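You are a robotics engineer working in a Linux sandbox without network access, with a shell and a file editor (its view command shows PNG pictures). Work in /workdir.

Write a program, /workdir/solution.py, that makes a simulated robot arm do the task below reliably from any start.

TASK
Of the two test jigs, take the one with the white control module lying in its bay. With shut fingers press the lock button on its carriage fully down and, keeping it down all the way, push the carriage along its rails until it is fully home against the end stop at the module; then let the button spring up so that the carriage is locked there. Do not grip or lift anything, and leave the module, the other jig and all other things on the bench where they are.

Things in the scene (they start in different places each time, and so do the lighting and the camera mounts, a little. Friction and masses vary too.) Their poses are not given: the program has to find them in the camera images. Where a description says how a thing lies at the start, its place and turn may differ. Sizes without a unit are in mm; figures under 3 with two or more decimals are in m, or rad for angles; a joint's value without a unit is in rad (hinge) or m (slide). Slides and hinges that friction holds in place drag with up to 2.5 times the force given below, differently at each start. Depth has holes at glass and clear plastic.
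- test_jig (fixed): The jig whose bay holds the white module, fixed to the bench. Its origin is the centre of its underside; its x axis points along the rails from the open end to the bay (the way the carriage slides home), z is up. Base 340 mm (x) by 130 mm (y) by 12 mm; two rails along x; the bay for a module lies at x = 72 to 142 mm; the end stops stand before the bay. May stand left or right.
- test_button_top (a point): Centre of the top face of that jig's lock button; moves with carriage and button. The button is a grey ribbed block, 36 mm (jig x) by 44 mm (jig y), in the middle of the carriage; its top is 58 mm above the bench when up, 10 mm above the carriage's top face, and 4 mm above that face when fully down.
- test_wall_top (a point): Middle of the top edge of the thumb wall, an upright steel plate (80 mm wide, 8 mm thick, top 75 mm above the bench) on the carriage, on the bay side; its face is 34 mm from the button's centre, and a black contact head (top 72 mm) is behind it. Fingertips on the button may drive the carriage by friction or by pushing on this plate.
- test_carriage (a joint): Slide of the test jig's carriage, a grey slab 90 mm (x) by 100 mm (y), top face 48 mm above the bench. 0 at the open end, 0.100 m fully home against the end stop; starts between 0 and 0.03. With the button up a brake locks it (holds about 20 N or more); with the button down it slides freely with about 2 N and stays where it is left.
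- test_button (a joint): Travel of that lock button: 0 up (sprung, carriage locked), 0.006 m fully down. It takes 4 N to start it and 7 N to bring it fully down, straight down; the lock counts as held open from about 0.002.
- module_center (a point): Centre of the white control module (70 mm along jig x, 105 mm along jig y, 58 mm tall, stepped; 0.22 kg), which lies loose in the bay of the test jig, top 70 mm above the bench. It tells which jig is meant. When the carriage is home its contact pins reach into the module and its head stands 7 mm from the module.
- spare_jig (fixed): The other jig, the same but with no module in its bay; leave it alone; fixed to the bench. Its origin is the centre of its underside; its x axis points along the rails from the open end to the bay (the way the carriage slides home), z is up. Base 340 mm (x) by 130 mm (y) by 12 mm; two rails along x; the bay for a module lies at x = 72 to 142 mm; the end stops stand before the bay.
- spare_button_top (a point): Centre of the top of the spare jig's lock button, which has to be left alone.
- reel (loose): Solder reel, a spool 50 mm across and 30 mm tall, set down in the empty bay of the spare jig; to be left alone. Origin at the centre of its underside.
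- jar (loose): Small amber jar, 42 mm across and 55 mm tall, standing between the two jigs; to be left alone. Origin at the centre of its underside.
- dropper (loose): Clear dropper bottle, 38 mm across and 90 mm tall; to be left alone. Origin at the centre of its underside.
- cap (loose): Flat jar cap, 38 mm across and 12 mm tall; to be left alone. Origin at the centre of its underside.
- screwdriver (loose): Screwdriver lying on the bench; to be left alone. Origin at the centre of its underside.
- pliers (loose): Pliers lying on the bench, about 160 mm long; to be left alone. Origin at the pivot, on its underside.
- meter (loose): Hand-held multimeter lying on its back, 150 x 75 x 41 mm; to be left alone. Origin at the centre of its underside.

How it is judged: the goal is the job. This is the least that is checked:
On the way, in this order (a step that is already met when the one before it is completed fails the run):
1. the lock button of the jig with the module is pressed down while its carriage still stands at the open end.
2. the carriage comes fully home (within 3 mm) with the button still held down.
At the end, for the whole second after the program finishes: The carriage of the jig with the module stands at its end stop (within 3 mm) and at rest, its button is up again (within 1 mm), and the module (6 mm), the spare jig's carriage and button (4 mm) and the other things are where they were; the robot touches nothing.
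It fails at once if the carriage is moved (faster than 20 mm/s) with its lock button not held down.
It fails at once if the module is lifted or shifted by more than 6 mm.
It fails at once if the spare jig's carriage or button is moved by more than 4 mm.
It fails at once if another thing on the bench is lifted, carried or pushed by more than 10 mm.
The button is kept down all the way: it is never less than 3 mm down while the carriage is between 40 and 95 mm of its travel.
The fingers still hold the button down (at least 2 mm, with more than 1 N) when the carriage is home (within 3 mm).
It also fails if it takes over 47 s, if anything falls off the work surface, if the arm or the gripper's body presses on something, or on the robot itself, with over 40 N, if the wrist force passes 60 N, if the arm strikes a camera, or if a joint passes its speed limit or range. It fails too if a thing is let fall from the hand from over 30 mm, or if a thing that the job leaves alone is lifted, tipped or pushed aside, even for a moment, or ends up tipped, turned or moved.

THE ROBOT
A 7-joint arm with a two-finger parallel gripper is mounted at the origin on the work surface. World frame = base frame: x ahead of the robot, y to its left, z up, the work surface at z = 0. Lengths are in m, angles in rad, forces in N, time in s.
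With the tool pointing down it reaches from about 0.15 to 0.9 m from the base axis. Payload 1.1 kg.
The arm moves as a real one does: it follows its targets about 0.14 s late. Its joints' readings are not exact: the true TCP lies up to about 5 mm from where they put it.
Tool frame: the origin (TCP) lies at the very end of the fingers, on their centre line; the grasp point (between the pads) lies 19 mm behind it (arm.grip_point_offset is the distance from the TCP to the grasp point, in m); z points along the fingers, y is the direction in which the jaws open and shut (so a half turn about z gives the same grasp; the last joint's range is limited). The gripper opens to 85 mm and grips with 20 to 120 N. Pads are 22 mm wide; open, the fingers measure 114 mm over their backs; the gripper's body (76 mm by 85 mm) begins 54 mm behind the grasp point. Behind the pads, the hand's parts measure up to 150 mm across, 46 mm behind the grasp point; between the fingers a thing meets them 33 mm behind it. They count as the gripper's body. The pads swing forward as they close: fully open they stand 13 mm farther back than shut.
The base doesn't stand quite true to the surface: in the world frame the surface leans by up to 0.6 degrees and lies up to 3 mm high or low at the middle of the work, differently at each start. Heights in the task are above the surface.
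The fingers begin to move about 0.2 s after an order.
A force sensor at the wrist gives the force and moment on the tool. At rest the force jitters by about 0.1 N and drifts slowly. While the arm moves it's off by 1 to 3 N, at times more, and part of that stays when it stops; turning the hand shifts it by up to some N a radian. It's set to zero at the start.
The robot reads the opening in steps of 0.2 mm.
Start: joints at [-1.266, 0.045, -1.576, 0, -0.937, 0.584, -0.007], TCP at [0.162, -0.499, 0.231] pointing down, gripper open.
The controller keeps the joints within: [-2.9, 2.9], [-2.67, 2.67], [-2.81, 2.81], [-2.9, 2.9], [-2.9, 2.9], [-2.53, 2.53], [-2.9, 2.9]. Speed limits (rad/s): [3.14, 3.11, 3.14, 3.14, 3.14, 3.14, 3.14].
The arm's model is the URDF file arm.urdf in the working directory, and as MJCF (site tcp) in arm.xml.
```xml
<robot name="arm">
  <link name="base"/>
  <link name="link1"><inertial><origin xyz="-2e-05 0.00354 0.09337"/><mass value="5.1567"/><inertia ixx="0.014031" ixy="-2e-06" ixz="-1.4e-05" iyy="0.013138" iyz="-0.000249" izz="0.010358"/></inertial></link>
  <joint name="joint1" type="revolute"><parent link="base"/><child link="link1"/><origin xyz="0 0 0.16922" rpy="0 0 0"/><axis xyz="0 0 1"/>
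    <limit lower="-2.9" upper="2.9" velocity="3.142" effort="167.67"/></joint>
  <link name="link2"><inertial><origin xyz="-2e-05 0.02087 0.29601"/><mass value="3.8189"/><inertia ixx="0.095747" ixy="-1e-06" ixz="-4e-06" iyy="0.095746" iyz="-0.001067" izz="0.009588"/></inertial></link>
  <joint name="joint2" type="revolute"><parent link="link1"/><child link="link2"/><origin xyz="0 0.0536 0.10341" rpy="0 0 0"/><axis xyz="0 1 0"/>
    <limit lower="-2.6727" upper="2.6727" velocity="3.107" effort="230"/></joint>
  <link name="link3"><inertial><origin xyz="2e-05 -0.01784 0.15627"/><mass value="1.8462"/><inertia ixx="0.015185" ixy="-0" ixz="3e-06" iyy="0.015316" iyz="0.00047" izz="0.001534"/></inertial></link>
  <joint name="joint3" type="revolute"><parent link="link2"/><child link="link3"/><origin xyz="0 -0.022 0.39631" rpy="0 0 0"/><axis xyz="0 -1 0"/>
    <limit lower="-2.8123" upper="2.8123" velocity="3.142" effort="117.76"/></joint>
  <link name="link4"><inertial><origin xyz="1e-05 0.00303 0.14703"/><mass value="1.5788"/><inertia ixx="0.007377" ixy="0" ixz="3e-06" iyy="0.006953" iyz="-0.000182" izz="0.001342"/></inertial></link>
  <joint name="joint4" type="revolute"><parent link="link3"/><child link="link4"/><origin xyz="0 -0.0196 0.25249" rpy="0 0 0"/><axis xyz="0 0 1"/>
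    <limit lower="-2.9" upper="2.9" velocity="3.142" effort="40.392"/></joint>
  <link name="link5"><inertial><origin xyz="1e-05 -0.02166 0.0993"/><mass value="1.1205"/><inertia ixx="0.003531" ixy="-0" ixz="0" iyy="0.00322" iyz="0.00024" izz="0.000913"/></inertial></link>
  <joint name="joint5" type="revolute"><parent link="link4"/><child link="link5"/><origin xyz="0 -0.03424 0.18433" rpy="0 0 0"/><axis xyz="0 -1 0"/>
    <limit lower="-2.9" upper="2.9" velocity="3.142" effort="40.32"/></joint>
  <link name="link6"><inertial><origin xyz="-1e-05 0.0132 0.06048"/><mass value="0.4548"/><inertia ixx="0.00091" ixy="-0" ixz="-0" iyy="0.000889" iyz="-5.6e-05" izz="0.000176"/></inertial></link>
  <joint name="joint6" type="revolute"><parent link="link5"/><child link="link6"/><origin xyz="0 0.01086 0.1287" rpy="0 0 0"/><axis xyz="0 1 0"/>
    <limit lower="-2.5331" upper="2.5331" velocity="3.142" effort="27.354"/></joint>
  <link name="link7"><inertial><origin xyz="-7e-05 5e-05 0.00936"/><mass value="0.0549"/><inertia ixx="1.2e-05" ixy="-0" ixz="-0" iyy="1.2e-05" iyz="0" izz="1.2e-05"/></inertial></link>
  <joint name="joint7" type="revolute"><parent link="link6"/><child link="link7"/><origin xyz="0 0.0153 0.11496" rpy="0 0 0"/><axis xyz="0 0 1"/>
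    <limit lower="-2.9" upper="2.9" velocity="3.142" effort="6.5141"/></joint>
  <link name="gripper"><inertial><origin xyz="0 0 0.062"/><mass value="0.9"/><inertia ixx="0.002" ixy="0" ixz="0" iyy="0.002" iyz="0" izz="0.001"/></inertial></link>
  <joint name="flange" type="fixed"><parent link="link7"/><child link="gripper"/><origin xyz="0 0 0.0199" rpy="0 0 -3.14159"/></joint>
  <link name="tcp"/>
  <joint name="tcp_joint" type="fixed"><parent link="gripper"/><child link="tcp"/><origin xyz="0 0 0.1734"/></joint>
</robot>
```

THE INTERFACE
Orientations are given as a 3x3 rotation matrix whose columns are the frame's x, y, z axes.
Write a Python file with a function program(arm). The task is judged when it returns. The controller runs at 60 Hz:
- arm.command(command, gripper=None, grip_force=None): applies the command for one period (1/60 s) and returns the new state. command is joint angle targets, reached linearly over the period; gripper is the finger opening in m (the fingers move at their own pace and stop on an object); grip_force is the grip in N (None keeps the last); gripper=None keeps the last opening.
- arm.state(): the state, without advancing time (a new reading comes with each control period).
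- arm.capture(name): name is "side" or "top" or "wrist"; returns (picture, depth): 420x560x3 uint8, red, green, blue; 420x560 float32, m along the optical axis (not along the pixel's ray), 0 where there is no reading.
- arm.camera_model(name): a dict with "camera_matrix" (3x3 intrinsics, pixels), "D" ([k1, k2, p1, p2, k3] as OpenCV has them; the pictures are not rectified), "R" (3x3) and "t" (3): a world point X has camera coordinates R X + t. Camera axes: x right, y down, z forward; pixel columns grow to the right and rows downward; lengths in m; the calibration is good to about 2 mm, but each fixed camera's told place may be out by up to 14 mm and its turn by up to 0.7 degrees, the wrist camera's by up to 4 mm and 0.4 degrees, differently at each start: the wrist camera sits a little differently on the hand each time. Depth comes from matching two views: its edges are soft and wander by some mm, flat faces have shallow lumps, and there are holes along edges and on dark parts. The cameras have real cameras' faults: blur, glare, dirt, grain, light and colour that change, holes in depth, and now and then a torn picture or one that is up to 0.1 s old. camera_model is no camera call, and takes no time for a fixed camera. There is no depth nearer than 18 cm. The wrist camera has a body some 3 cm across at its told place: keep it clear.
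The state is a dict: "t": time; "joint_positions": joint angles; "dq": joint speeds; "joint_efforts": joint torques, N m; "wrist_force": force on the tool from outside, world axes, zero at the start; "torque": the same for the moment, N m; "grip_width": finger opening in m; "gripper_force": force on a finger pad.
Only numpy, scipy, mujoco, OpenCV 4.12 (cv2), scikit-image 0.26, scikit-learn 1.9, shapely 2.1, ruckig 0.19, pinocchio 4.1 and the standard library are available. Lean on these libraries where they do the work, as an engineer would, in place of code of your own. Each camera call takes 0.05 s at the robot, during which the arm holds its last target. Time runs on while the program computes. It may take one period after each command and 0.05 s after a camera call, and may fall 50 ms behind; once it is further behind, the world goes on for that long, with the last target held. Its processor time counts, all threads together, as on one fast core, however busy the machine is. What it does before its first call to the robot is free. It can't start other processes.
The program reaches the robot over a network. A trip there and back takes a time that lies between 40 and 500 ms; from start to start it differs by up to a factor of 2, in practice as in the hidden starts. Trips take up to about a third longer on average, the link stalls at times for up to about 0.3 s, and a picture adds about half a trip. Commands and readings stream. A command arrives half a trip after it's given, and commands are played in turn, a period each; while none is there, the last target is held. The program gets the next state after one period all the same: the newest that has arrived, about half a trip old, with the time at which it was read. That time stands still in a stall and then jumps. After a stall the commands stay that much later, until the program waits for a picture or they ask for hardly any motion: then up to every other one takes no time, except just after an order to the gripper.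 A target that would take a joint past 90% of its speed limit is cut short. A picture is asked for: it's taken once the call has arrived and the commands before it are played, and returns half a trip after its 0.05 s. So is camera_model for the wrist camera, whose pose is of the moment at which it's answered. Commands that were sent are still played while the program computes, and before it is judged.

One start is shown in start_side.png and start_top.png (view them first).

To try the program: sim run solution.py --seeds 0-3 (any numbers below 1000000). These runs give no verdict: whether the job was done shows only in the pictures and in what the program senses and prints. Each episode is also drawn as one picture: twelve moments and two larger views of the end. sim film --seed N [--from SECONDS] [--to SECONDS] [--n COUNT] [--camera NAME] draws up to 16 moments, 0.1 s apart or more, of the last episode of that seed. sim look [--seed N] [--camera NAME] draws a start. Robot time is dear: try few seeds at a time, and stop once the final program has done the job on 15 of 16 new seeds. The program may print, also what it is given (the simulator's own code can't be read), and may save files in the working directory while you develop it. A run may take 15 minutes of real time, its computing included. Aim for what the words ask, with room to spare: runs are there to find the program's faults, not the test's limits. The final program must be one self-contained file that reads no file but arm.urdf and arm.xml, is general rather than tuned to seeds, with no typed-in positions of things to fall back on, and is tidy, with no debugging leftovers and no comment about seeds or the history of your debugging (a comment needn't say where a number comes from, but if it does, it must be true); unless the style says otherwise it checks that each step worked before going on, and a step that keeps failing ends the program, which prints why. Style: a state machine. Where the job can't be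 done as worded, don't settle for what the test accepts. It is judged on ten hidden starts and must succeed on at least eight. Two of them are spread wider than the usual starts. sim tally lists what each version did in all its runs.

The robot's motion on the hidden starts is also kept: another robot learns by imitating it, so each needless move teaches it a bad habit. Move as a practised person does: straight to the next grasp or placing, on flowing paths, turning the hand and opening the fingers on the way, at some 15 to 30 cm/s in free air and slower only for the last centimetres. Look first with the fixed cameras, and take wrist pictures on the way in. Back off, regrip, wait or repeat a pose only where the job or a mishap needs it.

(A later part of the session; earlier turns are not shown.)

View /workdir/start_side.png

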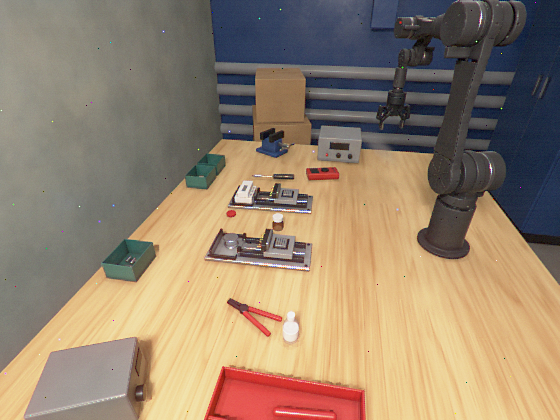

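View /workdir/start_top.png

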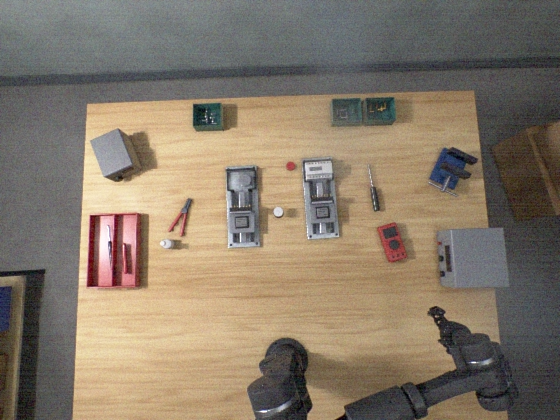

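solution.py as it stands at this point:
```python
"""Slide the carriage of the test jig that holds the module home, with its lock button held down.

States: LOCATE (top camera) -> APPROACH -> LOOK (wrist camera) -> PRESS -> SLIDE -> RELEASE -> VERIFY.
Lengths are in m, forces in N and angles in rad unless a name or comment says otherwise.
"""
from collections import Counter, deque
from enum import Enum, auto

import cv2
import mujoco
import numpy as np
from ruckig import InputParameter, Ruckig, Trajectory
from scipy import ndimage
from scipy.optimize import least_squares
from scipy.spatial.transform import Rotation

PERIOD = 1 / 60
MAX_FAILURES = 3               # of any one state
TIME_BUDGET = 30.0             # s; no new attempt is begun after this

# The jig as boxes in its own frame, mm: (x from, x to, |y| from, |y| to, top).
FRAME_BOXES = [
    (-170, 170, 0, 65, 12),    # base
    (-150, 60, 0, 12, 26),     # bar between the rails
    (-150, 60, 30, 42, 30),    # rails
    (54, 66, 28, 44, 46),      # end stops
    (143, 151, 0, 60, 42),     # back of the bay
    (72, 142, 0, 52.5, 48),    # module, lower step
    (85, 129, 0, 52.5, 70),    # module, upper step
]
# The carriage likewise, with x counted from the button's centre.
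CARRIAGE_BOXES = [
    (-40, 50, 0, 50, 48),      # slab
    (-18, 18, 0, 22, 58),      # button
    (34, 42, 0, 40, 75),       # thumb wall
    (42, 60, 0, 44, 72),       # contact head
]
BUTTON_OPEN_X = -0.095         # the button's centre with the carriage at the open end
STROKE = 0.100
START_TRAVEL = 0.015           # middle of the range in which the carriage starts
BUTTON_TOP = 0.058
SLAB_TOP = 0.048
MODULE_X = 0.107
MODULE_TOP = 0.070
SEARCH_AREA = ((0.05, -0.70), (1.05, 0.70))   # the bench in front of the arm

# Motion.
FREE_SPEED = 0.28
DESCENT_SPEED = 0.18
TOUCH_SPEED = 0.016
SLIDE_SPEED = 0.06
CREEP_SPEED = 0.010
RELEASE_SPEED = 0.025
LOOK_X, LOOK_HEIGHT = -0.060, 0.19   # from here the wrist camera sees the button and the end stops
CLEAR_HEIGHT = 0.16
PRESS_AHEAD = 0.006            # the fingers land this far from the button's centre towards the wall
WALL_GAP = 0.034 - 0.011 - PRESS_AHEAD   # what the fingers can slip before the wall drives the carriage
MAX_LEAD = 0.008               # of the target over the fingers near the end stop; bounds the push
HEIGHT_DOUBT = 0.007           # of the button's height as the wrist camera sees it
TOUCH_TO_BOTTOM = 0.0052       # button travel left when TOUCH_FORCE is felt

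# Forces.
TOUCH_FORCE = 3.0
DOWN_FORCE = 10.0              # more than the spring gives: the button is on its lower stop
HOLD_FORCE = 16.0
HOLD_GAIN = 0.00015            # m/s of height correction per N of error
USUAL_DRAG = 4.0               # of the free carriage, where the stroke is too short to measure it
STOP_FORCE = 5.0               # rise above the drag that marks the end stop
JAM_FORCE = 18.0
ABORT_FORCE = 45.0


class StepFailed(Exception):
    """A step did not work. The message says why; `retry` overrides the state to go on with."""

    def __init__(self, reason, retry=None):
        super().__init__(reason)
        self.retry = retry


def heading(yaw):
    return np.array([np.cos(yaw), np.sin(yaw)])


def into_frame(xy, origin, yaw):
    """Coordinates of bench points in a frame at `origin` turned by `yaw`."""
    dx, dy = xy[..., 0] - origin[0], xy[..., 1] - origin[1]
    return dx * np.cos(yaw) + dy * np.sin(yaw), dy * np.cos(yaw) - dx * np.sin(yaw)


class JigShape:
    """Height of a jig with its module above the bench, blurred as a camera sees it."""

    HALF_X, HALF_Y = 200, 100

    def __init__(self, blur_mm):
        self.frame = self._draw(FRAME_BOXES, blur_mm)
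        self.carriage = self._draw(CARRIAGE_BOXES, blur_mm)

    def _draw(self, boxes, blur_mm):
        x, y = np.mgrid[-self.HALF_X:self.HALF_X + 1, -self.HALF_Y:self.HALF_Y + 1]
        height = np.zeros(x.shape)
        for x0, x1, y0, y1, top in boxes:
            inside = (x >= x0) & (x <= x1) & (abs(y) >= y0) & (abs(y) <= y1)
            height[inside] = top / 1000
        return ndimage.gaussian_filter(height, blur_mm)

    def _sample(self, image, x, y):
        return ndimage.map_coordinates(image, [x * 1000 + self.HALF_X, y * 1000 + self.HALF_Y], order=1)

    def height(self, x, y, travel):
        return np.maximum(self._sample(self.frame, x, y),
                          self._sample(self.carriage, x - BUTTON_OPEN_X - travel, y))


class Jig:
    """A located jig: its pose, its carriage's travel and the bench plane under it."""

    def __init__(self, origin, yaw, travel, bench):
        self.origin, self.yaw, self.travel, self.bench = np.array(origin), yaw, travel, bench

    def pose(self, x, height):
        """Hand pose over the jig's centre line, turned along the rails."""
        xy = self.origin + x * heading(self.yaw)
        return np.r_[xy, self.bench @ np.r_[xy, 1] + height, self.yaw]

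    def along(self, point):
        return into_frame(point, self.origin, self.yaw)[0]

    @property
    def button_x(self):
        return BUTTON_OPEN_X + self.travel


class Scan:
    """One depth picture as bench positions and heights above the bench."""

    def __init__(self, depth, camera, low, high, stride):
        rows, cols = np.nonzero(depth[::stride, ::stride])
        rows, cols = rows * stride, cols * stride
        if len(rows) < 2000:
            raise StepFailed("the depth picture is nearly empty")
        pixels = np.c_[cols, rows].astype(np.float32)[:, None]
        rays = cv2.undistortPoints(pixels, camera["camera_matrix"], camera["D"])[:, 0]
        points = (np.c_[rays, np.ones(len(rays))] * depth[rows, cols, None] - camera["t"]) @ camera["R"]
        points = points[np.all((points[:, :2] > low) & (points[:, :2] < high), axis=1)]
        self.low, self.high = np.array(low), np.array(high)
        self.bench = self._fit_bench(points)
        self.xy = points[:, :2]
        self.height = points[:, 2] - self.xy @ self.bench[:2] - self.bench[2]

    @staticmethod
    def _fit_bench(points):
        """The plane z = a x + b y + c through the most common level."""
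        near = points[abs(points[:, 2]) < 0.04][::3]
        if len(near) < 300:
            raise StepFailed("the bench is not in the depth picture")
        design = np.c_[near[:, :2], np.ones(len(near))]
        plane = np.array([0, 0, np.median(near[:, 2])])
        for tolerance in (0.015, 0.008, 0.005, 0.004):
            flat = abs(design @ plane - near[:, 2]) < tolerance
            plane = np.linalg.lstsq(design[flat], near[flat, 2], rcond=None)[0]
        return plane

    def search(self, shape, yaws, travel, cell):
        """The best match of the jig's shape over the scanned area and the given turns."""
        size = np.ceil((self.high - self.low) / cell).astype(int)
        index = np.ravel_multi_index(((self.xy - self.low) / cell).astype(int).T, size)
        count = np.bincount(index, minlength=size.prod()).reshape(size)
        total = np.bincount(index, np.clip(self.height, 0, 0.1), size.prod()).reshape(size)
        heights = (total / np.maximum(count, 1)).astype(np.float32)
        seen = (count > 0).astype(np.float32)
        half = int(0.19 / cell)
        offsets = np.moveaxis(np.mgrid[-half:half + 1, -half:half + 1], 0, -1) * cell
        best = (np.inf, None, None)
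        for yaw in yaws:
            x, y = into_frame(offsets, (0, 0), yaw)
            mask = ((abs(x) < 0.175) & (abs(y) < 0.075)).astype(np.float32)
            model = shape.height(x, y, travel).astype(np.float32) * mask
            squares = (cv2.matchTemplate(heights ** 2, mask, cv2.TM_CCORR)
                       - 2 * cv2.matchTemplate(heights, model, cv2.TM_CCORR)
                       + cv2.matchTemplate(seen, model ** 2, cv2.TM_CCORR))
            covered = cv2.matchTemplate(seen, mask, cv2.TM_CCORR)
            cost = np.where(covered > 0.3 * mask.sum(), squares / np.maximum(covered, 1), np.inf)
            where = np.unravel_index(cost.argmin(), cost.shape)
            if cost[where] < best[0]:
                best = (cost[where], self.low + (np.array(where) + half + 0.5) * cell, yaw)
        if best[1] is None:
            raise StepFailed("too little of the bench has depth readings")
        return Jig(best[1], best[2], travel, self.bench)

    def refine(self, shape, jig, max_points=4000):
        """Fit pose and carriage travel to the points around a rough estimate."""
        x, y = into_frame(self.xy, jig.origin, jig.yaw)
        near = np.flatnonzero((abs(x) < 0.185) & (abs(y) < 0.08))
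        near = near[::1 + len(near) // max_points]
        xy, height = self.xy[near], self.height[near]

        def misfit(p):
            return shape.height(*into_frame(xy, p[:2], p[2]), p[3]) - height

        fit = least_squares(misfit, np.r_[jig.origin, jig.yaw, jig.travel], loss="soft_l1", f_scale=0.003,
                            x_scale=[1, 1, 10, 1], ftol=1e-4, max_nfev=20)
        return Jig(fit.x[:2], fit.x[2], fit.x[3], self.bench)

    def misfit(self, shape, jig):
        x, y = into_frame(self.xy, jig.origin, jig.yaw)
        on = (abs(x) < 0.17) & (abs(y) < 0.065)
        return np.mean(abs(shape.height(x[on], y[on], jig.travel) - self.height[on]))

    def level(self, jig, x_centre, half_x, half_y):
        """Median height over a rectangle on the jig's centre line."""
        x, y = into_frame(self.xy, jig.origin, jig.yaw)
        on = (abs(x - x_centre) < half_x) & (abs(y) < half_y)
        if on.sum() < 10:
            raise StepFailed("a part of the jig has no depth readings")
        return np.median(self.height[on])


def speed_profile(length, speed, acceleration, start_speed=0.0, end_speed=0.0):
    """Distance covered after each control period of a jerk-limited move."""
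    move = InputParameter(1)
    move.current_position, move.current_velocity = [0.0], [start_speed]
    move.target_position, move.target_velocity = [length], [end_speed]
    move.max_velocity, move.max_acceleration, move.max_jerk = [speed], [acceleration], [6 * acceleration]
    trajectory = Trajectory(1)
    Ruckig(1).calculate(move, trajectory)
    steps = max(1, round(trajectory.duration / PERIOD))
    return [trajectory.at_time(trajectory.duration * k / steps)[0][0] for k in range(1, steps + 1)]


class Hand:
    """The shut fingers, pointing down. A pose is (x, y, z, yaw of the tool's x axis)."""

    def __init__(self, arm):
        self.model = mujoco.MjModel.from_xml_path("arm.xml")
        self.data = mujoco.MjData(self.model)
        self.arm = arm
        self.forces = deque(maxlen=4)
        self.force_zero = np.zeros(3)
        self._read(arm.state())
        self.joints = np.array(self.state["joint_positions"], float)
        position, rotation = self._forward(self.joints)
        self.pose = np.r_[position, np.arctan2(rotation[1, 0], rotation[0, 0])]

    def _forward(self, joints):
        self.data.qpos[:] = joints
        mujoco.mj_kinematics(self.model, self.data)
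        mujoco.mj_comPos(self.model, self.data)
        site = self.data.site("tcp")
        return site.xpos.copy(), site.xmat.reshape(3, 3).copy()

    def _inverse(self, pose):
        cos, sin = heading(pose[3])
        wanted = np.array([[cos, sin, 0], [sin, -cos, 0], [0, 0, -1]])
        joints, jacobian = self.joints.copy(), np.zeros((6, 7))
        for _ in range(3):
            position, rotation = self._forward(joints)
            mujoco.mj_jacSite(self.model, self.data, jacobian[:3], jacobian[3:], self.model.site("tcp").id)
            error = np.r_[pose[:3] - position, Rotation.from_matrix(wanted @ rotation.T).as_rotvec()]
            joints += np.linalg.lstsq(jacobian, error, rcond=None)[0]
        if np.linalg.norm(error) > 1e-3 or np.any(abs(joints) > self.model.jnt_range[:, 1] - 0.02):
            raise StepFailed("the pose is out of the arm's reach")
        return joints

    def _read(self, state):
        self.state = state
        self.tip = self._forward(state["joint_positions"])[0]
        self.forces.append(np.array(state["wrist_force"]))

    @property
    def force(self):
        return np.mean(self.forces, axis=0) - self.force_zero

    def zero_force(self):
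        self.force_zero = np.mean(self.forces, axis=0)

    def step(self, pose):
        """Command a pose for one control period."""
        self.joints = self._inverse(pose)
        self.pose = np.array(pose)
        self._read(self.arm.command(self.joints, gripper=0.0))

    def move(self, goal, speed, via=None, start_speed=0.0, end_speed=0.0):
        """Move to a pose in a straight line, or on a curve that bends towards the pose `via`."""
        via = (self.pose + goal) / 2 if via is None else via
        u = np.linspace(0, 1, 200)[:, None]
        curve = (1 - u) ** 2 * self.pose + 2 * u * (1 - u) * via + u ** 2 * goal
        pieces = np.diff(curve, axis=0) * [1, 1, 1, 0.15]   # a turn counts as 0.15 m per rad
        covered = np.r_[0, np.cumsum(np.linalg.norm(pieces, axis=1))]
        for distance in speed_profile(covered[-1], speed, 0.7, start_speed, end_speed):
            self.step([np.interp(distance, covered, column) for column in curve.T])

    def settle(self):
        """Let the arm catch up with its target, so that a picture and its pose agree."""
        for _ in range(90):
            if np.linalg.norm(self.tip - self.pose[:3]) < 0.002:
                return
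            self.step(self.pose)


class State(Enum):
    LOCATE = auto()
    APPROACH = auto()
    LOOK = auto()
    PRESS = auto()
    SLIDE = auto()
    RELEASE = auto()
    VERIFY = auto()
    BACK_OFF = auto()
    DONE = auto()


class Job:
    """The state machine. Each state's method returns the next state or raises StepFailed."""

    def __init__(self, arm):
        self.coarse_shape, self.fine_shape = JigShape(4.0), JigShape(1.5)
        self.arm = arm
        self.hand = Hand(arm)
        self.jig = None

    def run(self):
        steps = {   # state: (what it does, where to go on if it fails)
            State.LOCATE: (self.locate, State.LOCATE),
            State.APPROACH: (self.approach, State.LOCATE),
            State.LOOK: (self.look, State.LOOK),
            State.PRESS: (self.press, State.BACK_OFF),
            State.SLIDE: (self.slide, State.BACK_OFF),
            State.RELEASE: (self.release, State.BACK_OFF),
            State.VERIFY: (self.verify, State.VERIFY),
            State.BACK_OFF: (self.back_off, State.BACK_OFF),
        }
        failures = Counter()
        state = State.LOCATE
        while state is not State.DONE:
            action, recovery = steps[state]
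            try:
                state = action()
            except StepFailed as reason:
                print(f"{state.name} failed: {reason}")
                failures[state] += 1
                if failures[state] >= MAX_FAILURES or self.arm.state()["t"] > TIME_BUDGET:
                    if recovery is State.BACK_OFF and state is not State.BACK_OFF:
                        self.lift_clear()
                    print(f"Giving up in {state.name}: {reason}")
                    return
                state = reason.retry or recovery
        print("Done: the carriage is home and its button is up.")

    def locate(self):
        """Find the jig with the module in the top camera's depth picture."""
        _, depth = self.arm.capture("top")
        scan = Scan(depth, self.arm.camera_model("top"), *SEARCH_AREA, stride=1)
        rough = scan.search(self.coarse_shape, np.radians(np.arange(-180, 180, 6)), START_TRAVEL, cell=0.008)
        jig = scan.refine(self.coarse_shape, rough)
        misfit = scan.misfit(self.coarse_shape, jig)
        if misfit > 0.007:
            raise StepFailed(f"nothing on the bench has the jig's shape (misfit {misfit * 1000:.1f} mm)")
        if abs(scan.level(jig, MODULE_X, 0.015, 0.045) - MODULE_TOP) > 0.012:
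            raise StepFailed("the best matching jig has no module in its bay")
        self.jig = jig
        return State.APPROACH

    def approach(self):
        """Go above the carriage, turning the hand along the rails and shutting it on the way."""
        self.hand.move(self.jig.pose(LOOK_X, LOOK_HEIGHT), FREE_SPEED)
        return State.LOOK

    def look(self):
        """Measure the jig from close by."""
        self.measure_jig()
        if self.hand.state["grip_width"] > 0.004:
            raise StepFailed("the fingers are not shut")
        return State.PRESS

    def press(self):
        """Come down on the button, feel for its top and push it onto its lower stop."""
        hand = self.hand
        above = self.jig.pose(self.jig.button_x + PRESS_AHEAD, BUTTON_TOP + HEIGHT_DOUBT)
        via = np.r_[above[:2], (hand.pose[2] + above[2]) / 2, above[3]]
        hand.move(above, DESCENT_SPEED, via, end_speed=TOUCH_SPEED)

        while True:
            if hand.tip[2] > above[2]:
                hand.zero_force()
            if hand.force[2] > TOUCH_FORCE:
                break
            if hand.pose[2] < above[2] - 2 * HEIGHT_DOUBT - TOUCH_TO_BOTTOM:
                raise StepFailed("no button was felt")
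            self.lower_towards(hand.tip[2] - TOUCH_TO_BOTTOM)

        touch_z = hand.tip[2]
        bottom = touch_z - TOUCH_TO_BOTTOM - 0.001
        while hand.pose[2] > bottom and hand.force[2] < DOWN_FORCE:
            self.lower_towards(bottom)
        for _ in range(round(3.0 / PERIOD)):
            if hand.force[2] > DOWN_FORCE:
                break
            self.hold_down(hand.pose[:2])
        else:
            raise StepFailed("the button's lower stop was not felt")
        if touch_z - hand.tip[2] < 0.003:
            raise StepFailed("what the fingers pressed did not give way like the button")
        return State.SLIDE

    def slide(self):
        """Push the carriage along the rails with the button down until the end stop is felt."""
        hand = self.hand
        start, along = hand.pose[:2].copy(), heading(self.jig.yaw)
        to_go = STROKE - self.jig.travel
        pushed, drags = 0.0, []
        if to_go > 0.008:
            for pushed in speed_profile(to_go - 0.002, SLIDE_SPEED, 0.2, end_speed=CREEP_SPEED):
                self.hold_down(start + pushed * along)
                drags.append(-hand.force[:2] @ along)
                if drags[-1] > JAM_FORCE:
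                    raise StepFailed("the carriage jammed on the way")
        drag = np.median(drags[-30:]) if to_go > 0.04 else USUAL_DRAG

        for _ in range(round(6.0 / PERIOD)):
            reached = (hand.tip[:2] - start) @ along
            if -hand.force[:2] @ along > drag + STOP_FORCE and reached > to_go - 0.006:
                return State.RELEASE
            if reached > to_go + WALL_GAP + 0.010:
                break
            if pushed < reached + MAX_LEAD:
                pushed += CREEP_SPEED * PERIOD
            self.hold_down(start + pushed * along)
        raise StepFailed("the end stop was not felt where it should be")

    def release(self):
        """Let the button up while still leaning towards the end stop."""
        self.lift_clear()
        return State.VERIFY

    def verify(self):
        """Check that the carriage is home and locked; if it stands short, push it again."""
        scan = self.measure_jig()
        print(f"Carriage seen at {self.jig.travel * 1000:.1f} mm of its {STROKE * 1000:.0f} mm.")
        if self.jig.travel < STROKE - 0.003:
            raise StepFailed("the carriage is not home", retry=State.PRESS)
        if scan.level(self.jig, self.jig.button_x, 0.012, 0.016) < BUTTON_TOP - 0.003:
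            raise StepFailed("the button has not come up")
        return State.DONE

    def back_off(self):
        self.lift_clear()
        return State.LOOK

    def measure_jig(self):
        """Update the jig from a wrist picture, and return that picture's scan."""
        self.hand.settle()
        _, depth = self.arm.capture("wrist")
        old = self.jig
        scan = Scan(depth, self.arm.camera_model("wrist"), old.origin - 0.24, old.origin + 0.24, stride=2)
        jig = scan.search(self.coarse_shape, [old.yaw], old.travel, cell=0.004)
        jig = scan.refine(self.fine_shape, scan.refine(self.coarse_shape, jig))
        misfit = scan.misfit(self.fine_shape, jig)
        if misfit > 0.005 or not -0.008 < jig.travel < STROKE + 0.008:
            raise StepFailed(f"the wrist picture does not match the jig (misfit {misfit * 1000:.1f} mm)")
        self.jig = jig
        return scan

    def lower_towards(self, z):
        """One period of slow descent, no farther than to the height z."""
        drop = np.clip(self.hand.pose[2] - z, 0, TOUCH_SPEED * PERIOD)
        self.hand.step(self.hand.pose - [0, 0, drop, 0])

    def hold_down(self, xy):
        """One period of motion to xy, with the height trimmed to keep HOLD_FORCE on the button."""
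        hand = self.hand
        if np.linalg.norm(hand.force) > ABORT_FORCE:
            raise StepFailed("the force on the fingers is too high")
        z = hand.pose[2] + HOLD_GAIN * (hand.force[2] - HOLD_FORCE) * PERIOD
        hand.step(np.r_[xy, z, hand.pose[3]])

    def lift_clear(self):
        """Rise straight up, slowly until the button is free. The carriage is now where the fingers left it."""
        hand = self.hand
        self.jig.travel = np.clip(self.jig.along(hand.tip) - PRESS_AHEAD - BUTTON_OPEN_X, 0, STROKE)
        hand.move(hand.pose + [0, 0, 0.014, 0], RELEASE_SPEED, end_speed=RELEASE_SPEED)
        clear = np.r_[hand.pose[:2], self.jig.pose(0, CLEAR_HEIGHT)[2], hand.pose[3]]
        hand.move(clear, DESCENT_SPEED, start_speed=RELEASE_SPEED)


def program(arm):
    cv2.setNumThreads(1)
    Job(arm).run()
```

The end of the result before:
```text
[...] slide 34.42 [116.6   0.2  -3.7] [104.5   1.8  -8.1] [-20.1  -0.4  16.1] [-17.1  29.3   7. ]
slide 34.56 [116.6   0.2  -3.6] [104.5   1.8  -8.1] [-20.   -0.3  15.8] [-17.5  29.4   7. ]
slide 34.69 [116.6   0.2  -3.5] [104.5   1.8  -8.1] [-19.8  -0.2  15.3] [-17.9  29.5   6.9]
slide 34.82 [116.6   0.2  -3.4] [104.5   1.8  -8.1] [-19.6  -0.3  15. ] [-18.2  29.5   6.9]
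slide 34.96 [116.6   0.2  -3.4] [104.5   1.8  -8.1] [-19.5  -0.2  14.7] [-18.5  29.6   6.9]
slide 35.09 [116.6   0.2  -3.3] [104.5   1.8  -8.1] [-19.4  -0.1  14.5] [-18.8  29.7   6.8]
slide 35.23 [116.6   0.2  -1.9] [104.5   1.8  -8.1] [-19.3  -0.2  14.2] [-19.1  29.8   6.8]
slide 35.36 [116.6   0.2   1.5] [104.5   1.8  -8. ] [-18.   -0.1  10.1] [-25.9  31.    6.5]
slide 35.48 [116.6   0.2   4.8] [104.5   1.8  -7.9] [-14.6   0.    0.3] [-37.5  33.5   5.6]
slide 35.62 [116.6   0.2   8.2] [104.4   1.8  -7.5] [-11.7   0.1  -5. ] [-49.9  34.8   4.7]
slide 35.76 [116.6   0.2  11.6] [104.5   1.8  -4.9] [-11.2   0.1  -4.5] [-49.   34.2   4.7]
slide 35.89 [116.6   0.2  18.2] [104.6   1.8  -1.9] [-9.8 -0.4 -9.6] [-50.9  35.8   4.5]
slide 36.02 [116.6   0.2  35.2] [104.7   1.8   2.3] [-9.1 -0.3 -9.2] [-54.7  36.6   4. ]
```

```bash
cd /workdir; python - <<'E'
s=open('solution.py').read()
def r(a,b):
    global s
    assert s.count(a)==1,a
    s=s.replace(a,b)
r('MAX_LEAD = 0.008','MAX_LEAD = 0.012')
r('    BACK_OFF = auto()\n','')
r('(self.press, State.BACK_OFF)','(self.press, State.RELEASE)')
r('(self.slide, State.BACK_OFF)','(self.slide, State.RELEASE)')
r('(self.release, State.BACK_OFF)','(self.release, State.VERIFY)')
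r('            State.BACK_OFF: (self.back_off, State.BACK_OFF),\n','')
r('''if recovery is State.BACK_OFF and state is not State.BACK_OFF:
                        self.lift_clear()''','''if recovery is State.RELEASE:
                        self.release()''')
r('''    def back_off(self):
        self.lift_clear()
        return State.LOOK

''','')
a=s.index('\n    def lift_clear');b=s.index('\n\ndef program')
s=s[:a]+'''
    def wait_for_force(self, least):
        """Stay in place, bearing down, until the button is held with at least this force."""
        for _ in range(round(3.0 / PERIOD)):
            if self.hand.force[2] >= least:
                return
            self.hold_down(self.hand.pose[:2])
        raise StepFailed("the button's lower stop is not felt")

    def push_to(self, xy):
        """One period of pushing, which goes on only while the button is fully down."""
        self.holds.append(self.hand.force[2])
        self.wait_for_force(SPRING_FORCE)
        self.hold_down(xy)
'''+s[b:]
r('''        """Let the button up while still leaning towards the end stop."""
        self.lift_clear()
''','''        """Rise straight up, slowly until the button is free, still leaning towards the end stop."""
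        hand, jig = self.hand, self.jig
        jig.travel = np.clip(jig.along(hand.tip) - PRESS_AHEAD - BUTTON_OPEN_X, 0, STROKE)
        hand.move(hand.pose + [0, 0, 0.014, 0], RELEASE_SPEED, end_speed=RELEASE_SPEED)
        clear = np.r_[hand.pose[:2], jig.pose(jig.button_x, CLEAR_HEIGHT)[2:]]
        hand.move(clear, DESCENT_SPEED, start_speed=RELEASE_SPEED)
''')
r('''        for _ in range(round(3.0 / PERIOD)):
            if hand.force[2] > DOWN_FORCE:
                break
            self.hold_down(hand.pose[:2])
        else:
            raise StepFailed("the button's lower stop was not felt")
''','''        self.wait_for_force(DOWN_FORCE)
''')
s=s.replace('self.hold_down(start + pushed * along)','self.push_to(start + pushed * along)')
r('DOWN_FORCE = 10.0 ','SPRING_FORCE = 7.0             # of the button when fully down\nDOWN_FORCE = 10.0 ')
r('        self.jig = None\n','        self.jig = None\n        self.holds = []   # the force on the button in each period of the push\n')
r('''to_go - 0.006:
''','''to_go - 0.006:
                print(f"End stop felt after {reached * 1000:.1f} mm ({to_go * 1000:.1f} mm expected).")
''')
r('''        print("Done: the carriage is home and its button is up.")''','''        print("Done: the carriage is home and its button is up.")
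        if self.holds:
            print(f"The button was held with {min(self.holds):.0f} to {max(self.holds):.0f} N on the way.")''')
r('STROKE - 0.003:','STROKE - 0.002:')
open('solution.py','w').write(s)
E
sed -i 's/ verify back_off/ verify/' wrap.txt
sim run solution.py --seeds 100-107; sed -n '/^class State/,$p' solution.py
```

```text
seed 100: ran (12.75 s, 0.12 s of it while the program computed)
  peaks (forces smoothed over 0.04 s; joint_speed as a share of its limit): {'wrist_N': 25.41, 'joint_speed': 0.22}
  printed:
    End stop felt after 85.5 mm (84.4 mm expected).
    Carriage seen at 100.8 mm of its 100 mm.
    Done: the carriage is home and its button is up.
    The button was held with 10 to 25 N on the way.
seed 101: ran (12.42 s, 0.11 s of it while the program computed)
  peaks (forces smoothed over 0.04 s; joint_speed as a share of its limit): {'wrist_N': 30.06, 'joint_speed': 0.16}
  printed:
    End stop felt after 89.9 mm (88.1 mm expected).
    Carriage seen at 100.8 mm of its 100 mm.
    Done: the carriage is home and its button is up.
    The button was held with 12 to 29 N on the way.
seed 102: ran (12.97 s, 0.15 s of it while the program computed)
  peaks (forces smoothed over 0.04 s; joint_speed as a share of its limit): {'wrist_N': 27.97, 'joint_speed': 0.23}
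  printed:
    End stop felt after 95.8 mm (94.4 mm expected).
    Carriage seen at 100.7 mm of its 100 mm.
    Done: the carriage is home and its button is up.
    The button was held with 10 to 27 N on the way.
seed 103: ran (11.75 s, 0.11 s of it while the program computed)
  peaks (forces smoothed over 0.04 s; joint_speed as a share of its limit): {'wrist_N': 28.46, 'joint_speed': 0.17}
  printed:
    End stop felt after 98.9 mm (98.1 mm expected).
    Carriage seen at 100.6 mm of its 100 mm.
    Done: the carriage is home and its button is up.
    The button was held with 12 to 27 N on the way.
seed 104: ran (12.52 s, 0.19 s of it while the program computed)
  peaks (forces smoothed over 0.04 s; joint_speed as a share of its limit): {'wrist_N': 27.31, 'joint_speed': 0.25}
  printed:
    End stop felt after 92.4 mm (92.4 mm expected).
    Carriage seen at 100.9 mm of its 100 mm.
    Done: the carriage is home and its button is up.
    The button was held with 11 to 27 N on the way.
seed 105: ran (13.12 s, 0.16 s of it while the program computed)
  peaks (forces smoothed over 0.04 s; joint_speed as a share of its limit): {'wrist_N': 26.42, 'joint_speed': 0.22}
  printed:
    End stop felt after 85.5 mm (85.0 mm expected).
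    Carriage seen at 101.2 mm of its 100 mm.
    Done: the carriage is home and its button is up.
    The button was held with 11 to 23 N on the way.
seed 106: ran (11.52 s, 0.07 s of it while the program computed)
  peaks (forces smoothed over 0.04 s; joint_speed as a share of its limit): {'wrist_N': 28.33, 'joint_speed': 0.17}
  printed:
    End stop felt after 88.4 mm (87.3 mm expected).
    Carriage seen at 100.9 mm of its 100 mm.
    Done: the carriage is home and its button is up.
    The button was held with 11 to 27 N on the way.
seed 107: ran (12.14 s, 0.18 s of it while the program computed)
  peaks (forces smoothed over 0.04 s; joint_speed as a share of its limit): {'wrist_N': 26.89, 'joint_speed': 0.23}
  printed:
    End stop felt after 90.9 mm (90.0 mm expected).
    Carriage seen at 100.9 mm of its 100 mm.
    Done: the carriage is home and its button is up.
    The button was held with 10 to 26 N on the way.
seed 100 drawn, picture: /workdir/pics/film_23_100.png
seed 101 drawn, picture: /workdir/pics/film_23_101.png
seed 102 drawn, picture: /workdir/pics/film_23_102.png
seed 103 drawn, picture: /workdir/pics/film_23_103.png
seed 104 drawn, picture: /workdir/pics/film_23_104.png
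seed 105 drawn, picture: /workdir/pics/film_23_105.png
seed 106 drawn, picture: /workdir/pics/film_23_106.png
seed 107 drawn, picture: /workdir/pics/film_23_107.png
8 run
class State(Enum):
    LOCATE = auto()
    APPROACH = auto()
    LOOK = auto()
    PRESS = auto()
    SLIDE = auto()
    RELEASE = auto()
    VERIFY = auto()
    DONE = auto()


class Job:
    """The state machine. Each state's method returns the next state or raises StepFailed."""

    def __init__(self, arm):
        self.coarse_shape, self.fine_shape = JigShape(4.0), JigShape(1.5)
        self.arm = arm
        self.hand = Hand(arm)
        self.jig = None
        self.holds = []   # the force on the button in each period of the push

    def run(self):
        steps = {   # state: (what it does, where to go on if it fails)
            State.LOCATE: (self.locate, State.LOCATE),
            State.APPROACH: (self.approach, State.LOCATE),
            State.LOOK: (self.look, State.LOOK),
            State.PRESS: (self.press, State.RELEASE),
            State.SLIDE: (self.slide, State.RELEASE),
            State.RELEASE: (self.release, State.VERIFY),
            State.VERIFY: (self.verify, State.VERIFY),
        }
        failures = Counter()
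        state = State.LOCATE
        while state is not State.DONE:
            action, recovery = steps[state]
            try:
                state = action()
            except StepFailed as reason:
                print(f"{state.name} failed: {reason}")
                failures[state] += 1
                if failures[state] >= MAX_FAILURES or self.arm.state()["t"] > TIME_BUDGET:
                    if recovery is State.RELEASE:
                        self.release()
                    print(f"Giving up in {state.name}: {reason}")
                    return
                state = reason.retry or recovery
        print("Done: the carriage is home and its button is up.")
        if self.holds:
            print(f"The button was held with {min(self.holds):.0f} to {max(self.holds):.0f} N on the way.")

    def locate(self):
        """Find the jig with the module in the top camera's depth picture."""
        _, depth = self.arm.capture("top")
        scan = Scan(depth, self.arm.camera_model("top"), *SEARCH_AREA, stride=1)
        rough = scan.search(self.coarse_shape, np.radians(np.arange(-180, 180, 6)), START_TRAVEL, cell=0.008)
        jig = scan.refine(self.coarse_shape, rough)
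        misfit = scan.misfit(self.coarse_shape, jig)
        if misfit > 0.007:
            raise StepFailed(f"nothing on the bench has the jig's shape (misfit {misfit * 1000:.1f} mm)")
        if abs(scan.level(jig, MODULE_X, 0.015, 0.045) - MODULE_TOP) > 0.012:
            raise StepFailed("the best matching jig has no module in its bay")
        self.jig = jig
        return State.APPROACH

    def approach(self):
        """Go above the carriage, turning the hand along the rails and shutting it on the way."""
        self.hand.move(self.jig.pose(LOOK_X, LOOK_HEIGHT), FREE_SPEED)
        return State.LOOK

    def look(self):
        """Measure the jig from close by."""
        self.measure_jig()
        if self.hand.state["grip_width"] > 0.004:
            raise StepFailed("the fingers are not shut")
        return State.PRESS

    def press(self):
        """Come down on the button, feel for its top and push it onto its lower stop."""
        hand = self.hand
        above = self.jig.pose(self.jig.button_x + PRESS_AHEAD, BUTTON_TOP + HEIGHT_DOUBT)
        via = np.r_[above[:2], (hand.pose[2] + above[2]) / 2, above[3]]
        hand.move(above, DESCENT_SPEED, via, end_speed=TOUCH_SPEED)

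        while True:
            if hand.tip[2] > above[2]:
                hand.zero_force()
            if hand.force[2] > TOUCH_FORCE:
                break
            if hand.pose[2] < above[2] - 2 * HEIGHT_DOUBT - TOUCH_TO_BOTTOM:
                raise StepFailed("no button was felt")
            self.lower_towards(hand.tip[2] - TOUCH_TO_BOTTOM)

        touch_z = hand.tip[2]
        bottom = touch_z - TOUCH_TO_BOTTOM - 0.001
        while hand.pose[2] > bottom and hand.force[2] < DOWN_FORCE:
            self.lower_towards(bottom)
        self.wait_for_force(DOWN_FORCE)
        if touch_z - hand.tip[2] < 0.003:
            raise StepFailed("what the fingers pressed did not give way like the button")
        return State.SLIDE

    def slide(self):
        """Push the carriage along the rails with the button down until the end stop is felt."""
        hand = self.hand
        start, along = hand.pose[:2].copy(), heading(self.jig.yaw)
        to_go = STROKE - self.jig.travel
        pushed, drags = 0.0, []
        if to_go > 0.008:
            for pushed in speed_profile(to_go - 0.002, SLIDE_SPEED, 0.2, end_speed=CREEP_SPEED):
                self.push_to(start + pushed * along)
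                drags.append(-hand.force[:2] @ along)
                if drags[-1] > JAM_FORCE:
                    raise StepFailed("the carriage jammed on the way")
        drag = np.median(drags[-30:]) if to_go > 0.04 else USUAL_DRAG

        for _ in range(round(6.0 / PERIOD)):
            reached = (hand.tip[:2] - start) @ along
            if -hand.force[:2] @ along > drag + STOP_FORCE and reached > to_go - 0.006:
                print(f"End stop felt after {reached * 1000:.1f} mm ({to_go * 1000:.1f} mm expected).")
                return State.RELEASE
            if reached > to_go + WALL_GAP + 0.010:
                break
            if pushed < reached + MAX_LEAD:
                pushed += CREEP_SPEED * PERIOD
            self.push_to(start + pushed * along)
        raise StepFailed("the end stop was not felt where it should be")

    def release(self):
        """Rise straight up, slowly until the button is free, still leaning towards the end stop."""
        hand, jig = self.hand, self.jig
        jig.travel = np.clip(jig.along(hand.tip) - PRESS_AHEAD - BUTTON_OPEN_X, 0, STROKE)
        hand.move(hand.pose + [0, 0, 0.014, 0], RELEASE_SPEED, end_speed=RELEASE_SPEED)
        clear = np.r_[hand.pose[:2], jig.pose(jig.button_x, CLEAR_HEIGHT)[2:]]
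        hand.move(clear, DESCENT_SPEED, start_speed=RELEASE_SPEED)
        return State.VERIFY

    def verify(self):
        """Check that the carriage is home and locked; if it stands short, push it again."""
        scan = self.measure_jig()
        print(f"Carriage seen at {self.jig.travel * 1000:.1f} mm of its {STROKE * 1000:.0f} mm.")
        if self.jig.travel < STROKE - 0.002:
            raise StepFailed("the carriage is not home", retry=State.PRESS)
        if scan.level(self.jig, self.jig.button_x, 0.012, 0.016) < BUTTON_TOP - 0.003:
            raise StepFailed("the button has not come up")
        return State.DONE

    def measure_jig(self):
        """Update the jig from a wrist picture, and return that picture's scan."""
        self.hand.settle()
        _, depth = self.arm.capture("wrist")
        old = self.jig
        scan = Scan(depth, self.arm.camera_model("wrist"), old.origin - 0.24, old.origin + 0.24, stride=2)
        jig = scan.search(self.coarse_shape, [old.yaw], old.travel, cell=0.004)
        jig = scan.refine(self.fine_shape, scan.refine(self.coarse_shape, jig))
        misfit = scan.misfit(self.fine_shape, jig)
        if misfit > 0.005 or not -0.008 < jig.travel < STROKE + 0.008:
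            raise StepFailed(f"the wrist picture does not match the jig (misfit {misfit * 1000:.1f} mm)")
        self.jig = jig
        return scan

    def lower_towards(self, z):
        """One period of slow descent, no farther than to the height z."""
        drop = np.clip(self.hand.pose[2] - z, 0, TOUCH_SPEED * PERIOD)
        self.hand.step(self.hand.pose - [0, 0, drop, 0])

    def hold_down(self, xy):
        """One period of motion to xy, with the height trimmed to keep HOLD_FORCE on the button."""
        hand = self.hand
        if np.linalg.norm(hand.force) > ABORT_FORCE:
            raise StepFailed("the force on the fingers is too high")
        z = hand.pose[2] + HOLD_GAIN * (hand.force[2] - HOLD_FORCE) * PERIOD
        hand.step(np.r_[xy, z, hand.pose[3]])

    def wait_for_force(self, least):
        """Stay in place, bearing down, until the button is held with at least this force."""
        for _ in range(round(3.0 / PERIOD)):
            if self.hand.force[2] >= least:
                return
            self.hold_down(self.hand.pose[:2])
        raise StepFailed("the button's lower stop is not felt")

    def push_to(self, xy):
        """One period of pushing, which goes on only while the button is fully down."""
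        self.holds.append(self.hand.force[2])
        self.wait_for_force(SPRING_FORCE)
        self.hold_down(xy)


def program(arm):
    cv2.setNumThreads(1)
    Job(arm).run()
```

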